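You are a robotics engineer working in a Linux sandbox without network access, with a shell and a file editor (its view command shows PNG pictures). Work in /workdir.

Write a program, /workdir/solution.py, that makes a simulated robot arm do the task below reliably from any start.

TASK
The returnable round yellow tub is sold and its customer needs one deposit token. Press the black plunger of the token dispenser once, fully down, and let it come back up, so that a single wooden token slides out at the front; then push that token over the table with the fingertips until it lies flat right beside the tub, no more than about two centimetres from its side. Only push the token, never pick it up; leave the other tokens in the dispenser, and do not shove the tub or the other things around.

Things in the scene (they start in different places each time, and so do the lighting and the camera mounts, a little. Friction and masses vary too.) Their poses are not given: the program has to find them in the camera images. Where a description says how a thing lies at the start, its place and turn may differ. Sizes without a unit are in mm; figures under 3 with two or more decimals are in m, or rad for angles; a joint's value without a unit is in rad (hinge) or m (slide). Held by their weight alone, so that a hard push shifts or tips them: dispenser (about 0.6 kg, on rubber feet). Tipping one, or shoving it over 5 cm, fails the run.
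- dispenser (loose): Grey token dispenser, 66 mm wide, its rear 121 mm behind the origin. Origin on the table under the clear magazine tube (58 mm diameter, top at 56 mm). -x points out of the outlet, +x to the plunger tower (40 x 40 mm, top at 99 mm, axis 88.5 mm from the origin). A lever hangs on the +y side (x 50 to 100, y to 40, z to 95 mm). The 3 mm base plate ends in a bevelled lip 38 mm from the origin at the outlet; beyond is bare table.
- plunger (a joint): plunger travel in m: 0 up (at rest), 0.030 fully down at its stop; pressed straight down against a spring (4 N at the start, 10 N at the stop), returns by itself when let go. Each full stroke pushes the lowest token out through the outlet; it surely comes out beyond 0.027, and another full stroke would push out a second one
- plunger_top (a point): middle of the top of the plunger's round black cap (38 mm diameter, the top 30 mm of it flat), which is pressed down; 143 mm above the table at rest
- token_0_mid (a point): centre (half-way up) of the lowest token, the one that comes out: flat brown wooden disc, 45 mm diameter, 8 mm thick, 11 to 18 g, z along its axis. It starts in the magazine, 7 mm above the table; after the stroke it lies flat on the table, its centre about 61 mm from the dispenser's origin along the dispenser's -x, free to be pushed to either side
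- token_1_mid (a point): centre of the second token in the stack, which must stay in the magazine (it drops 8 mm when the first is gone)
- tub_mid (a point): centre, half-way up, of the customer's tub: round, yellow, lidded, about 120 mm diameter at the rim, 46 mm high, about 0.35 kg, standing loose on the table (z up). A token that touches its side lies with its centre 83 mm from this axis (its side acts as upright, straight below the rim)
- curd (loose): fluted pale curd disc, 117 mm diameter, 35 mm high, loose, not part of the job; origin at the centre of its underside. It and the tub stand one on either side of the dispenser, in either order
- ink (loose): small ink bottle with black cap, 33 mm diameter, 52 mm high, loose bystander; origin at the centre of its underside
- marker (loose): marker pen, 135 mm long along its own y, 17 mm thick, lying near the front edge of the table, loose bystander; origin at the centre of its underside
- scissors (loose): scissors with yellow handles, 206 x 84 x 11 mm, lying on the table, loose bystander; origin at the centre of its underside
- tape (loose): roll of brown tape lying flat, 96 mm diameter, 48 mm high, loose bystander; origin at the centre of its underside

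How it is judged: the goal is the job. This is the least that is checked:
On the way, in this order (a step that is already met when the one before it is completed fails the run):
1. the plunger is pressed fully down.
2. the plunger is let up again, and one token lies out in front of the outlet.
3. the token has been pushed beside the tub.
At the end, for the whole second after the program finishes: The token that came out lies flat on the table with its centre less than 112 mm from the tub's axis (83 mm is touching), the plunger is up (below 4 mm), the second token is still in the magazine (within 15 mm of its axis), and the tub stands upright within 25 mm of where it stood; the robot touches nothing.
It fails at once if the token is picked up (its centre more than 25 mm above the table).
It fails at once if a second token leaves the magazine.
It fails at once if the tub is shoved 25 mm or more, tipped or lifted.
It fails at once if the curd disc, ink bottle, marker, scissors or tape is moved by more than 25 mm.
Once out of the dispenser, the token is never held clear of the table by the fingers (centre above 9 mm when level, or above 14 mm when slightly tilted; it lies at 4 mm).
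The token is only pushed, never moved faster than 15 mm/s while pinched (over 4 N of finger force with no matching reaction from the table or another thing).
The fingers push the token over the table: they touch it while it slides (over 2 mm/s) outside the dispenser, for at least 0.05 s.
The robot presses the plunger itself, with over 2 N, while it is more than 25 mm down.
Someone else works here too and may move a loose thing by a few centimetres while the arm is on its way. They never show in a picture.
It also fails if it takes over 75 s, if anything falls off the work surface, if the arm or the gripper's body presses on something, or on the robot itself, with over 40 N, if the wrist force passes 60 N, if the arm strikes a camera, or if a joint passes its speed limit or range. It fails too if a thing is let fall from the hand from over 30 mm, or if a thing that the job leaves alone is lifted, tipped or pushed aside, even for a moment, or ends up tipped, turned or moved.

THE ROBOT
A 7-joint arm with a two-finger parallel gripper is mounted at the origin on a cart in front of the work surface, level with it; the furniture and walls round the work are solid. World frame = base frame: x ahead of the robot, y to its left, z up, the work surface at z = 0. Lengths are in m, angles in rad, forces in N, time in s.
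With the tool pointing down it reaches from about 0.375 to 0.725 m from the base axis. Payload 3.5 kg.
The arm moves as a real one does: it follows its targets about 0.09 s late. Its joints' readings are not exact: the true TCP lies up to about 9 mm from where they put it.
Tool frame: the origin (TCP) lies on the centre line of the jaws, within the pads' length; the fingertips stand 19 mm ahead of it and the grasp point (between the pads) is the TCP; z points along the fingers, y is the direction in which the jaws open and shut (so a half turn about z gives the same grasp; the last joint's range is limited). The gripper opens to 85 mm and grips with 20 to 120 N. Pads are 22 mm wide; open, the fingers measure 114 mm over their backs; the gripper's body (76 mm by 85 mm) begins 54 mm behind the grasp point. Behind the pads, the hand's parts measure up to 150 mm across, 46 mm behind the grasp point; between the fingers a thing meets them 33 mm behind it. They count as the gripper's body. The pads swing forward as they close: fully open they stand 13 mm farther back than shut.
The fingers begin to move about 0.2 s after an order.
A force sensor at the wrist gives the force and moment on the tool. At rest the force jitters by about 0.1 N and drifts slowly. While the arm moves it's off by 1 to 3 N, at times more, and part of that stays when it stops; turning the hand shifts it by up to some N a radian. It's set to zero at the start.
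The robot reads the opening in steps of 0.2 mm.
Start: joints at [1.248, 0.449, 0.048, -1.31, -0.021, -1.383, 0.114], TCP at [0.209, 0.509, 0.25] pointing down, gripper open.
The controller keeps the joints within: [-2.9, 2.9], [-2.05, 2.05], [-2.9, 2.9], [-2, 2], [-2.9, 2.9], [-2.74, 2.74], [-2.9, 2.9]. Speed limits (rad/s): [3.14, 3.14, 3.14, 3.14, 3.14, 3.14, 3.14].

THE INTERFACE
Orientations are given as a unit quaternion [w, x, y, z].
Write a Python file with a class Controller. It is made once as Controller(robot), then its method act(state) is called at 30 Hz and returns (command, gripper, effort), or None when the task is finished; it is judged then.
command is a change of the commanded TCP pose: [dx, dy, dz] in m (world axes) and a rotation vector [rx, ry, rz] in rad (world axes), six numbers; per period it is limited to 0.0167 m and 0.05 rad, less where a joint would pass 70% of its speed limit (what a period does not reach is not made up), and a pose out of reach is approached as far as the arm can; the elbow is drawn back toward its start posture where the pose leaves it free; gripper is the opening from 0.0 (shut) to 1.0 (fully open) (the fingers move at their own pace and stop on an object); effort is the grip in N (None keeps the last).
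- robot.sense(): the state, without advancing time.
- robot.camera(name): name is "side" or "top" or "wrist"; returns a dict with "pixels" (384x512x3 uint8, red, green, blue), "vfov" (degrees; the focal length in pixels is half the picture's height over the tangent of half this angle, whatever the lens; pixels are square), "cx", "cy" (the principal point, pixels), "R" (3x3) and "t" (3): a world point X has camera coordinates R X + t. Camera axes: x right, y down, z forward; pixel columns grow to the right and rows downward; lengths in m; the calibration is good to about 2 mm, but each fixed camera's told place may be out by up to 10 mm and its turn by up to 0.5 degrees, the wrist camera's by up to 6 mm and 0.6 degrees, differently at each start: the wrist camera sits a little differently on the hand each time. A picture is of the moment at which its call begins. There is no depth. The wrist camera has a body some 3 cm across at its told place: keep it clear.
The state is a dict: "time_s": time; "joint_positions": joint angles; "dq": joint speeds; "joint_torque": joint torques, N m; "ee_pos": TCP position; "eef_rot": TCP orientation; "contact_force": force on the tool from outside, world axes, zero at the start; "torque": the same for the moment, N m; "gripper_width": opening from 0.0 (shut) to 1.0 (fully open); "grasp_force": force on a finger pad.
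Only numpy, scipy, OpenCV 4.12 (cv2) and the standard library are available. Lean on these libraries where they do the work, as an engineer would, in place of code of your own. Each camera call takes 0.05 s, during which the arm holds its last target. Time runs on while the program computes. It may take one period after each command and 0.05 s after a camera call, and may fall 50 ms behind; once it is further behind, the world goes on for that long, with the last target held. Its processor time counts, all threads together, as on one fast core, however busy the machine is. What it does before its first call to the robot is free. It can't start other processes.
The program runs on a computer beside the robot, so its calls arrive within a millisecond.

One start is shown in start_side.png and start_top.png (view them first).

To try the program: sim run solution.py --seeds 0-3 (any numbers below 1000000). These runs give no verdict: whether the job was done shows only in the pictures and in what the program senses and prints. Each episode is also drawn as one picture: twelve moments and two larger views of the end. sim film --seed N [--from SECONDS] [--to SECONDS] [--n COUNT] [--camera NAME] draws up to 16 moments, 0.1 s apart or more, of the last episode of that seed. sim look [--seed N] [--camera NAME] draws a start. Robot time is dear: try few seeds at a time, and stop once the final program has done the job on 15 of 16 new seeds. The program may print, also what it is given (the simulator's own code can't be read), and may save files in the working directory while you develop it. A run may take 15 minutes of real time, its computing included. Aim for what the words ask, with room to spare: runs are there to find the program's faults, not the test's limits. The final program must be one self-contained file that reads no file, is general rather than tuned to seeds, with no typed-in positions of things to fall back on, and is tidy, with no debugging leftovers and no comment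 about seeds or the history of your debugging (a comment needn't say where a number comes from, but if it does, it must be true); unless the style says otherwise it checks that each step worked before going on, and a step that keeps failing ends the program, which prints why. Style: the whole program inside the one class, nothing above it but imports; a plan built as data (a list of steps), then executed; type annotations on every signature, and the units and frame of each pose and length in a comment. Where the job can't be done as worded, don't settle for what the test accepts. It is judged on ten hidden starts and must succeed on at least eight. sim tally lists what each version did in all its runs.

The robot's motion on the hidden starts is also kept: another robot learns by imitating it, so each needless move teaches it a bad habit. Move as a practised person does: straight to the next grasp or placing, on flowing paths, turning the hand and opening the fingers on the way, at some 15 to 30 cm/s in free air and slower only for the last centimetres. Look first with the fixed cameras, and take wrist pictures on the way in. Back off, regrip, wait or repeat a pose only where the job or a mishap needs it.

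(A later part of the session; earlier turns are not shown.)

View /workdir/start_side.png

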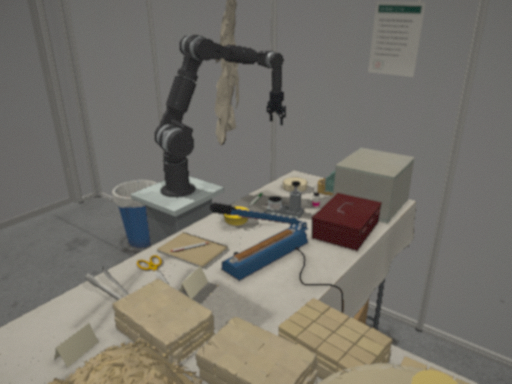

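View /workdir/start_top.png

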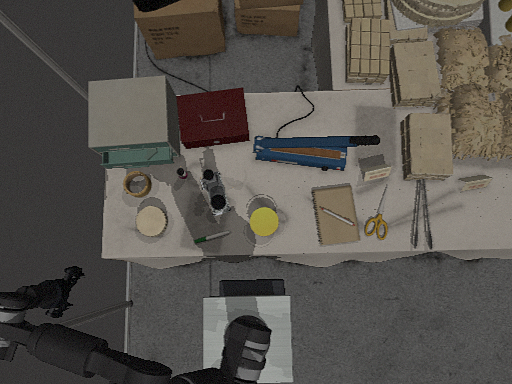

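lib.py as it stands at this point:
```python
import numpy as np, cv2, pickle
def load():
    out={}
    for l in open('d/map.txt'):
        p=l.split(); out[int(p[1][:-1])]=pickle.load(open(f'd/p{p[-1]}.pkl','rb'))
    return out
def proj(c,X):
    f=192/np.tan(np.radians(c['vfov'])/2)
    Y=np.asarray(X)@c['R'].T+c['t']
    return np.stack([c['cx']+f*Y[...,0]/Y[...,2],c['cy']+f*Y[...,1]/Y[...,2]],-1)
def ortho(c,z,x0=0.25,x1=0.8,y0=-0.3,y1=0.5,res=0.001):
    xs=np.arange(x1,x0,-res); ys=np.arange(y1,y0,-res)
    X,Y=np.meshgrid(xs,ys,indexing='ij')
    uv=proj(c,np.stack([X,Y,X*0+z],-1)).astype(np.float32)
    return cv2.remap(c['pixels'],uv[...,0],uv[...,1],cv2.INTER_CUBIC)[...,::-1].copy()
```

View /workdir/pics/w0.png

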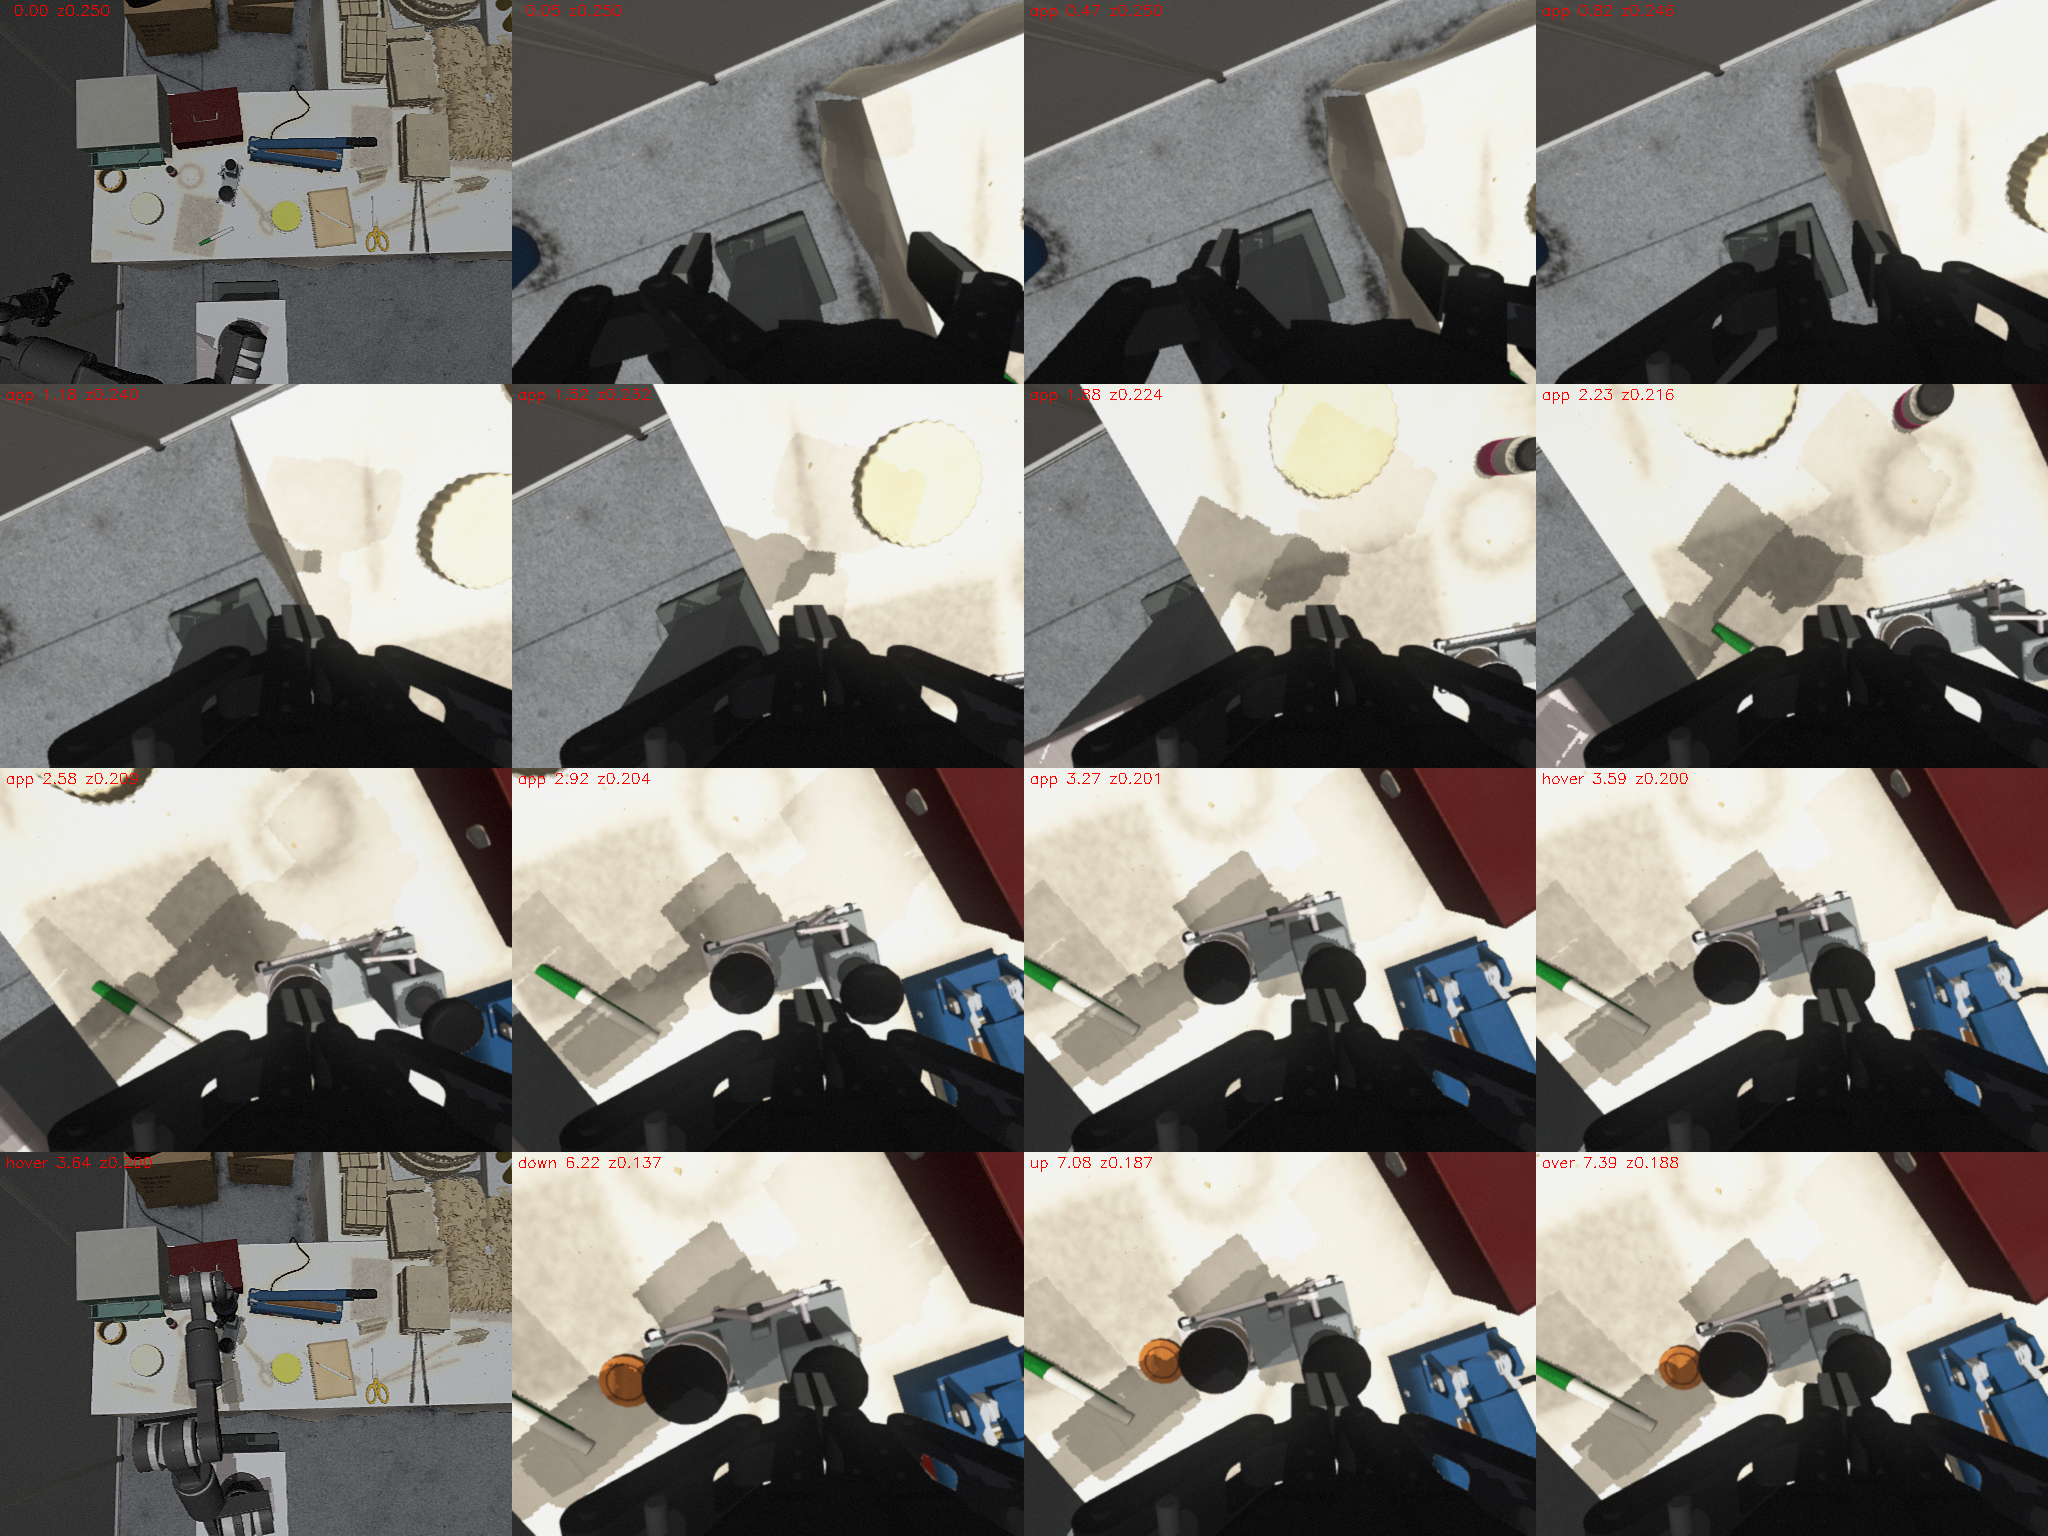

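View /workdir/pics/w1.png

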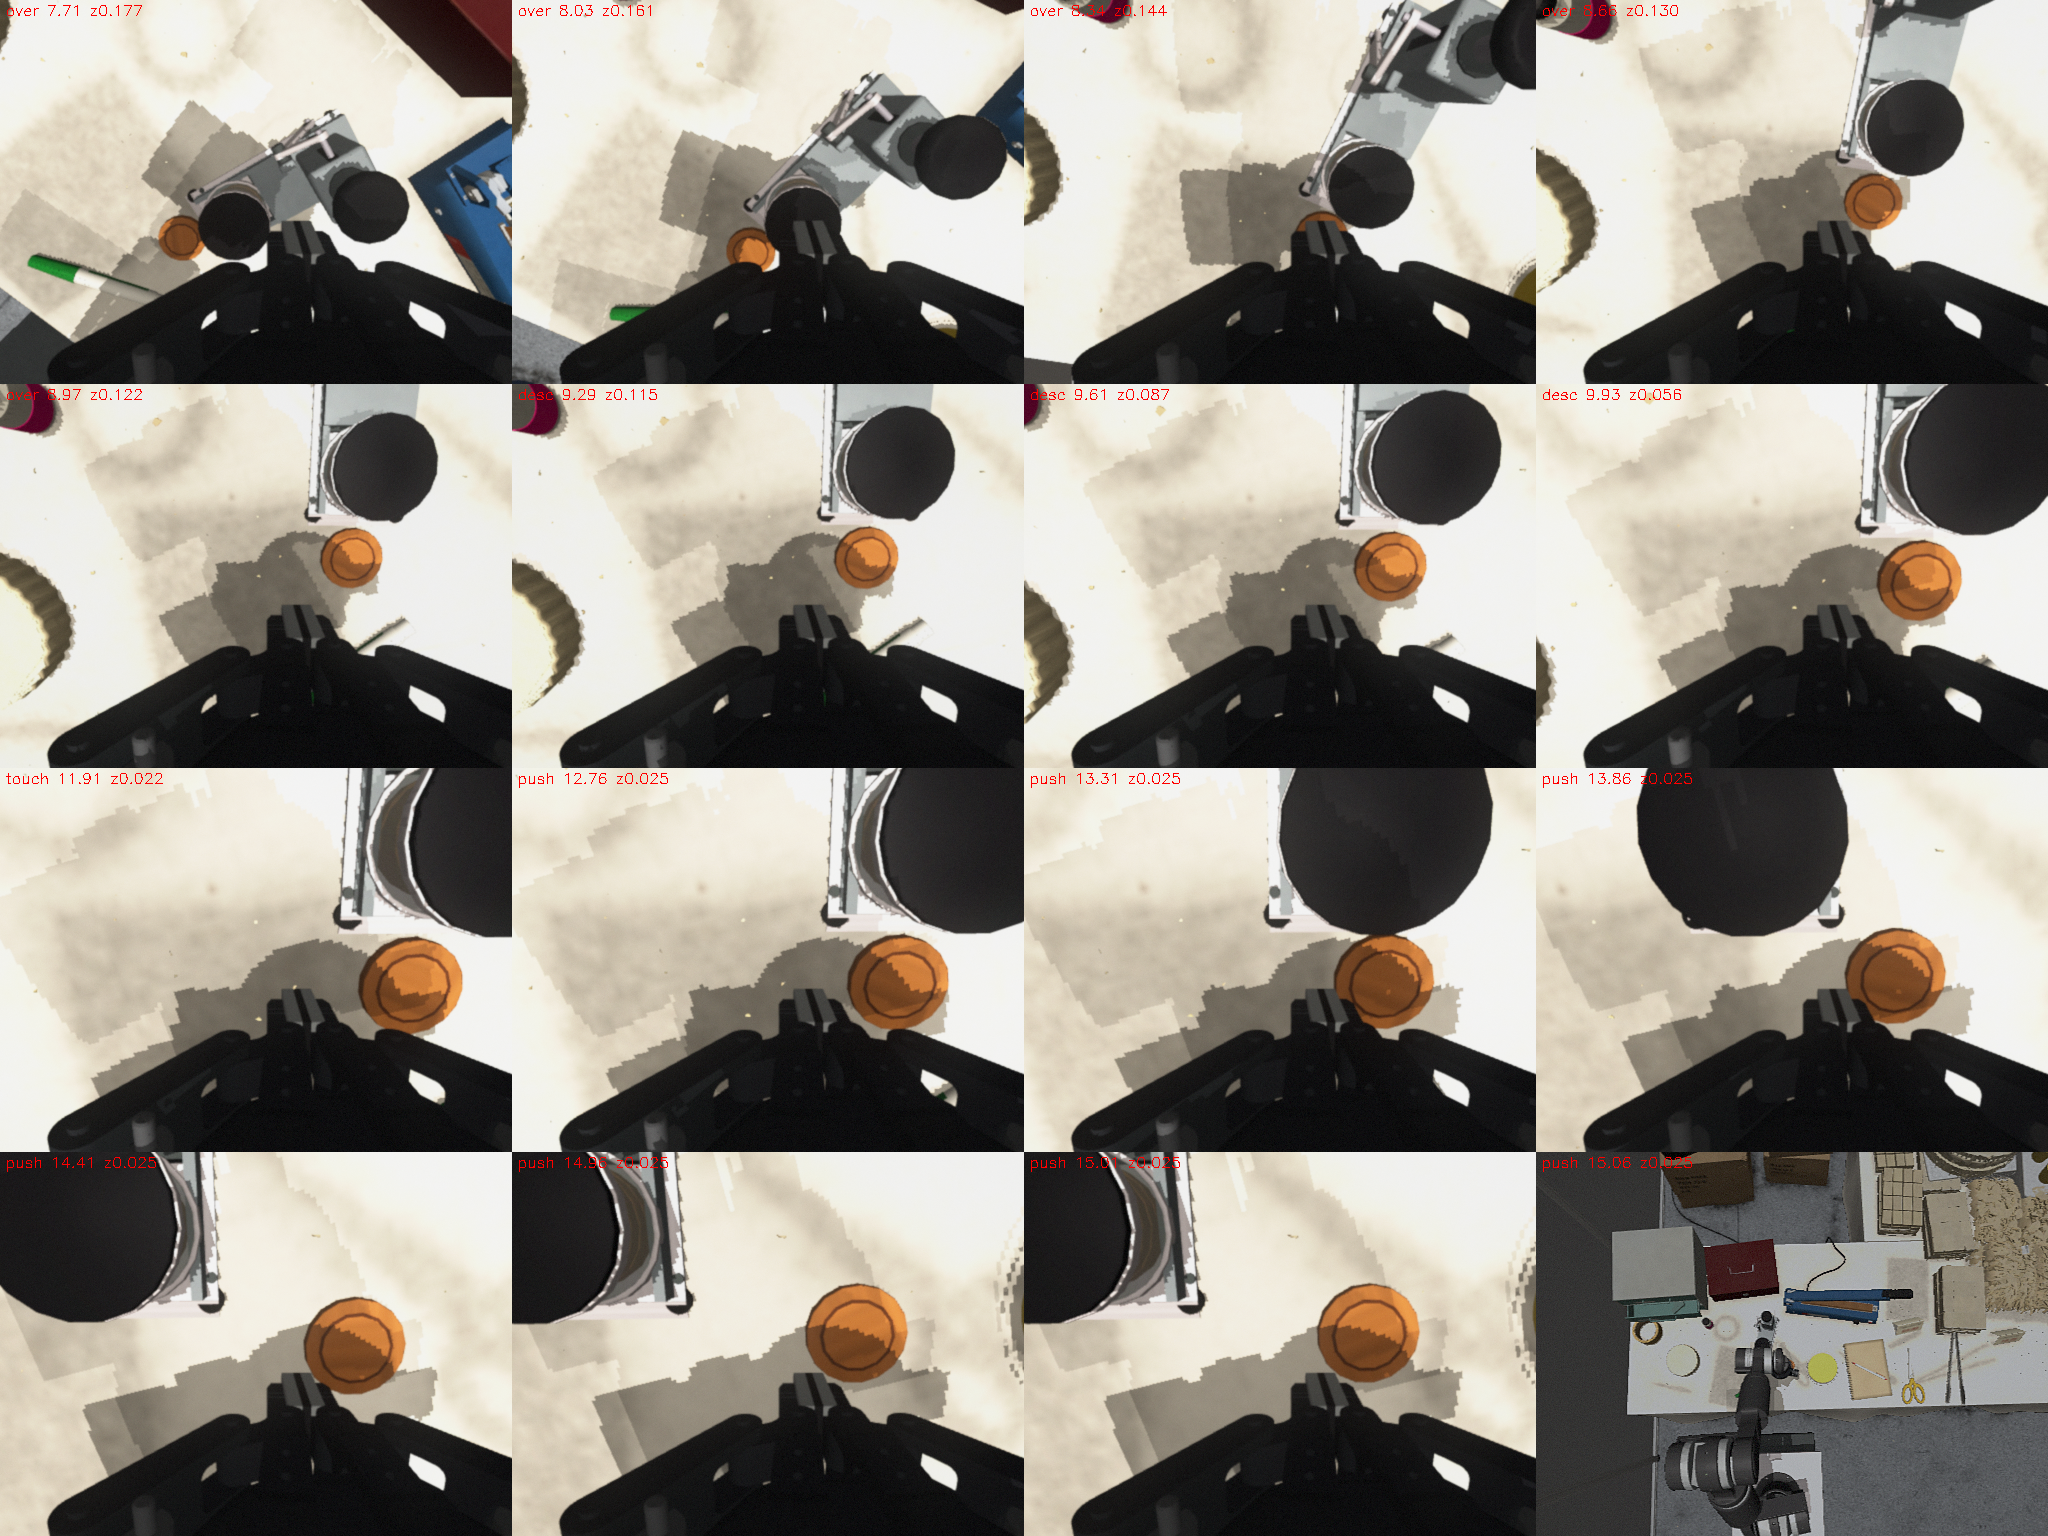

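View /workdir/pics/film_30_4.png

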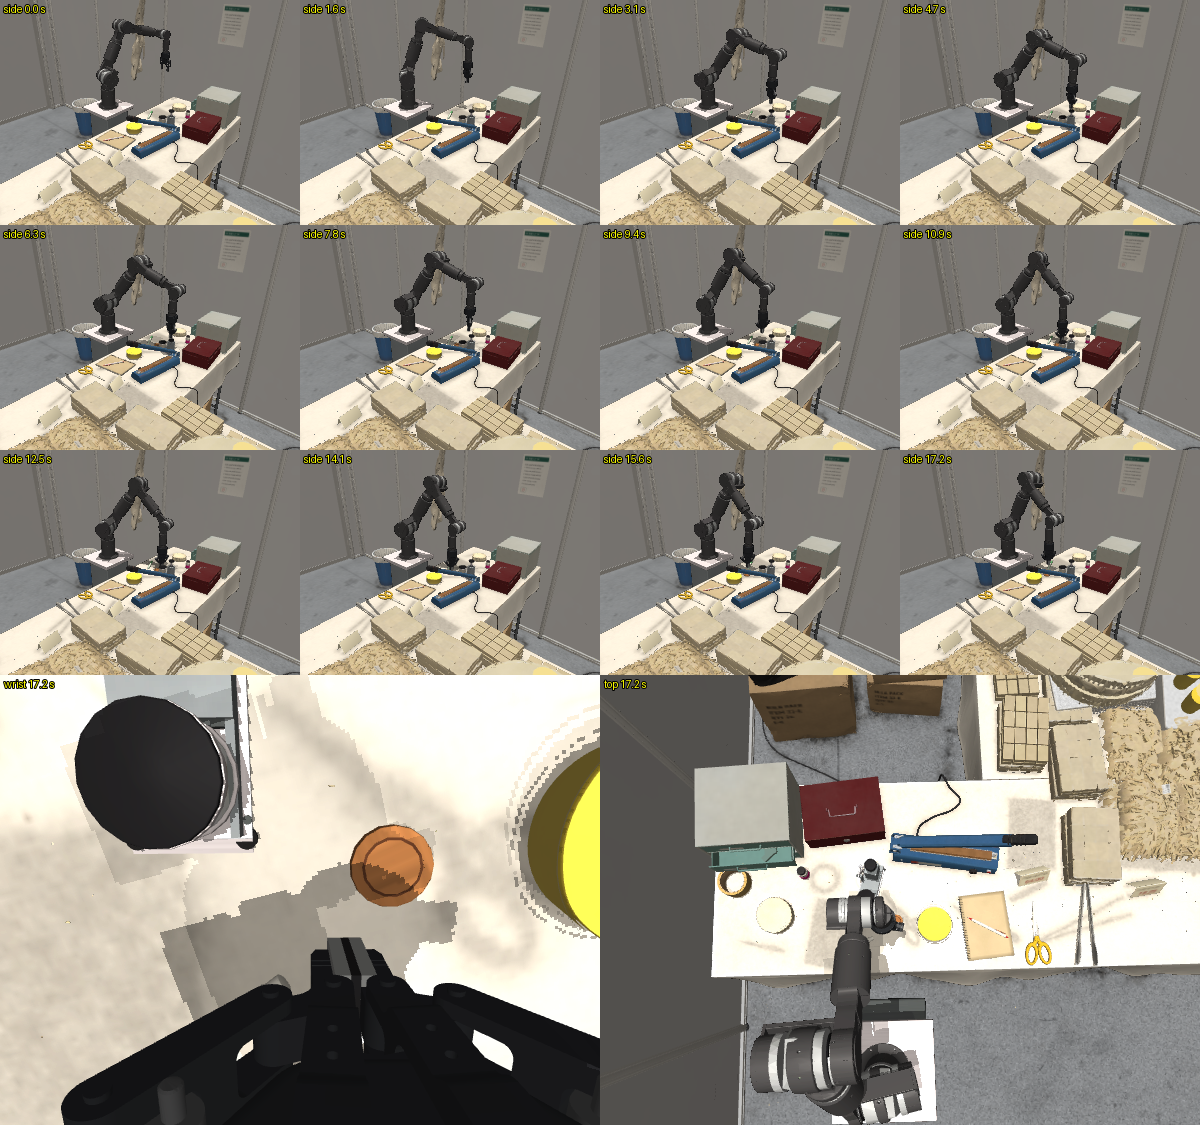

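```bash
cd /workdir; python3 -c "
from lib import *
from scipy.spatial.transform import Rotation as Ro
rows=[];big=[]
for n in ('497933','518529','507441'):
  log,pics=pickle.load(open(f'd/e{n}.pkl','rb'))
  P={}
  for ph,name,st,c in pics:
    if name=='wrist': P.setdefault(ph,[]).append((st,c))
  big.append(np.hstack([P[k][i][1]['pixels'][...,::-1] for k,i in (('hover',0),('up',0),('touch',0),('push',-1))]))
  r=[]
  for st,c in (P['app'][4],P['touch'][0]):
    R=Ro.from_quat(st['eef_rot'][[1,2,3,0]]).as_matrix()
    print(R.T@(-c['R'].T@c['t']-st['ee_pos']), Ro.from_matrix(c['R']@R).as_rotvec())
    im=cv2.resize((255*(c['pixels'][200:320,240:380,::-1]/255)**0.5).astype(np.uint8),None,fx=5,fy=5,interpolation=cv2.INTER_NEAREST)
    for X in ([.011,0,.019],[.011,.0075,.019],[.011,-.0075,.019],[-.011,.0075,.019]):
      u=(proj(c,st['ee_pos']+R@X)-[240,200]+.5)*5; cv2.circle(im,tuple(u.astype(int).tolist()),3,(0,0,255),-1)
    r.append(im)
  rows.append(np.vstack(r))
  z=[(st['ee_pos'][2],st['contact_force'][2]) for ph,st,p in log if ph=='press']; z=np.array(z)
  print('contact',z[z[:,1]-z[0,1]>2.5][0],'stop',z[-1], 'table',[st['ee_pos'][2] for ph,st,p in log if ph=='touch'][-9])
cv2.imwrite('pics/f.png',np.hstack(rows));cv2.imwrite('pics/b.png',np.vstack(big))
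"
```

View /workdir/pics/f.png

View /workdir/pics/b.png

```text
[ 0.06751459 -0.01657607 -0.12335498] [ 0.21135697  0.21065429 -1.56153646]
[ 0.06751757 -0.01657963 -0.12335453] [ 0.21135555  0.21065379 -1.56153221]
contact [0.16681472 3.48799961] stop [ 0.13688782 19.9550387 ] table 0.022019423275478834
[ 0.06750755 -0.01657279 -0.12335156] [ 0.21135503  0.21065904 -1.56154228]
[ 0.06751229 -0.01657389 -0.12335281] [ 0.21135584  0.21065312 -1.56154096]
contact [0.16694389 3.80776018] stop [ 0.13709171 20.25604506] table 0.02232197159858748
[ 0.06752502 -0.01658365 -0.12334929] [ 0.21134316  0.21064055 -1.56153006]
[ 0.06752357 -0.01658193 -0.12334797] [ 0.21135059  0.21064724 -1.56153105]
contact [0.16687786 3.27694188] stop [ 0.13699583 20.81396288] table 0.022133548739914854
```

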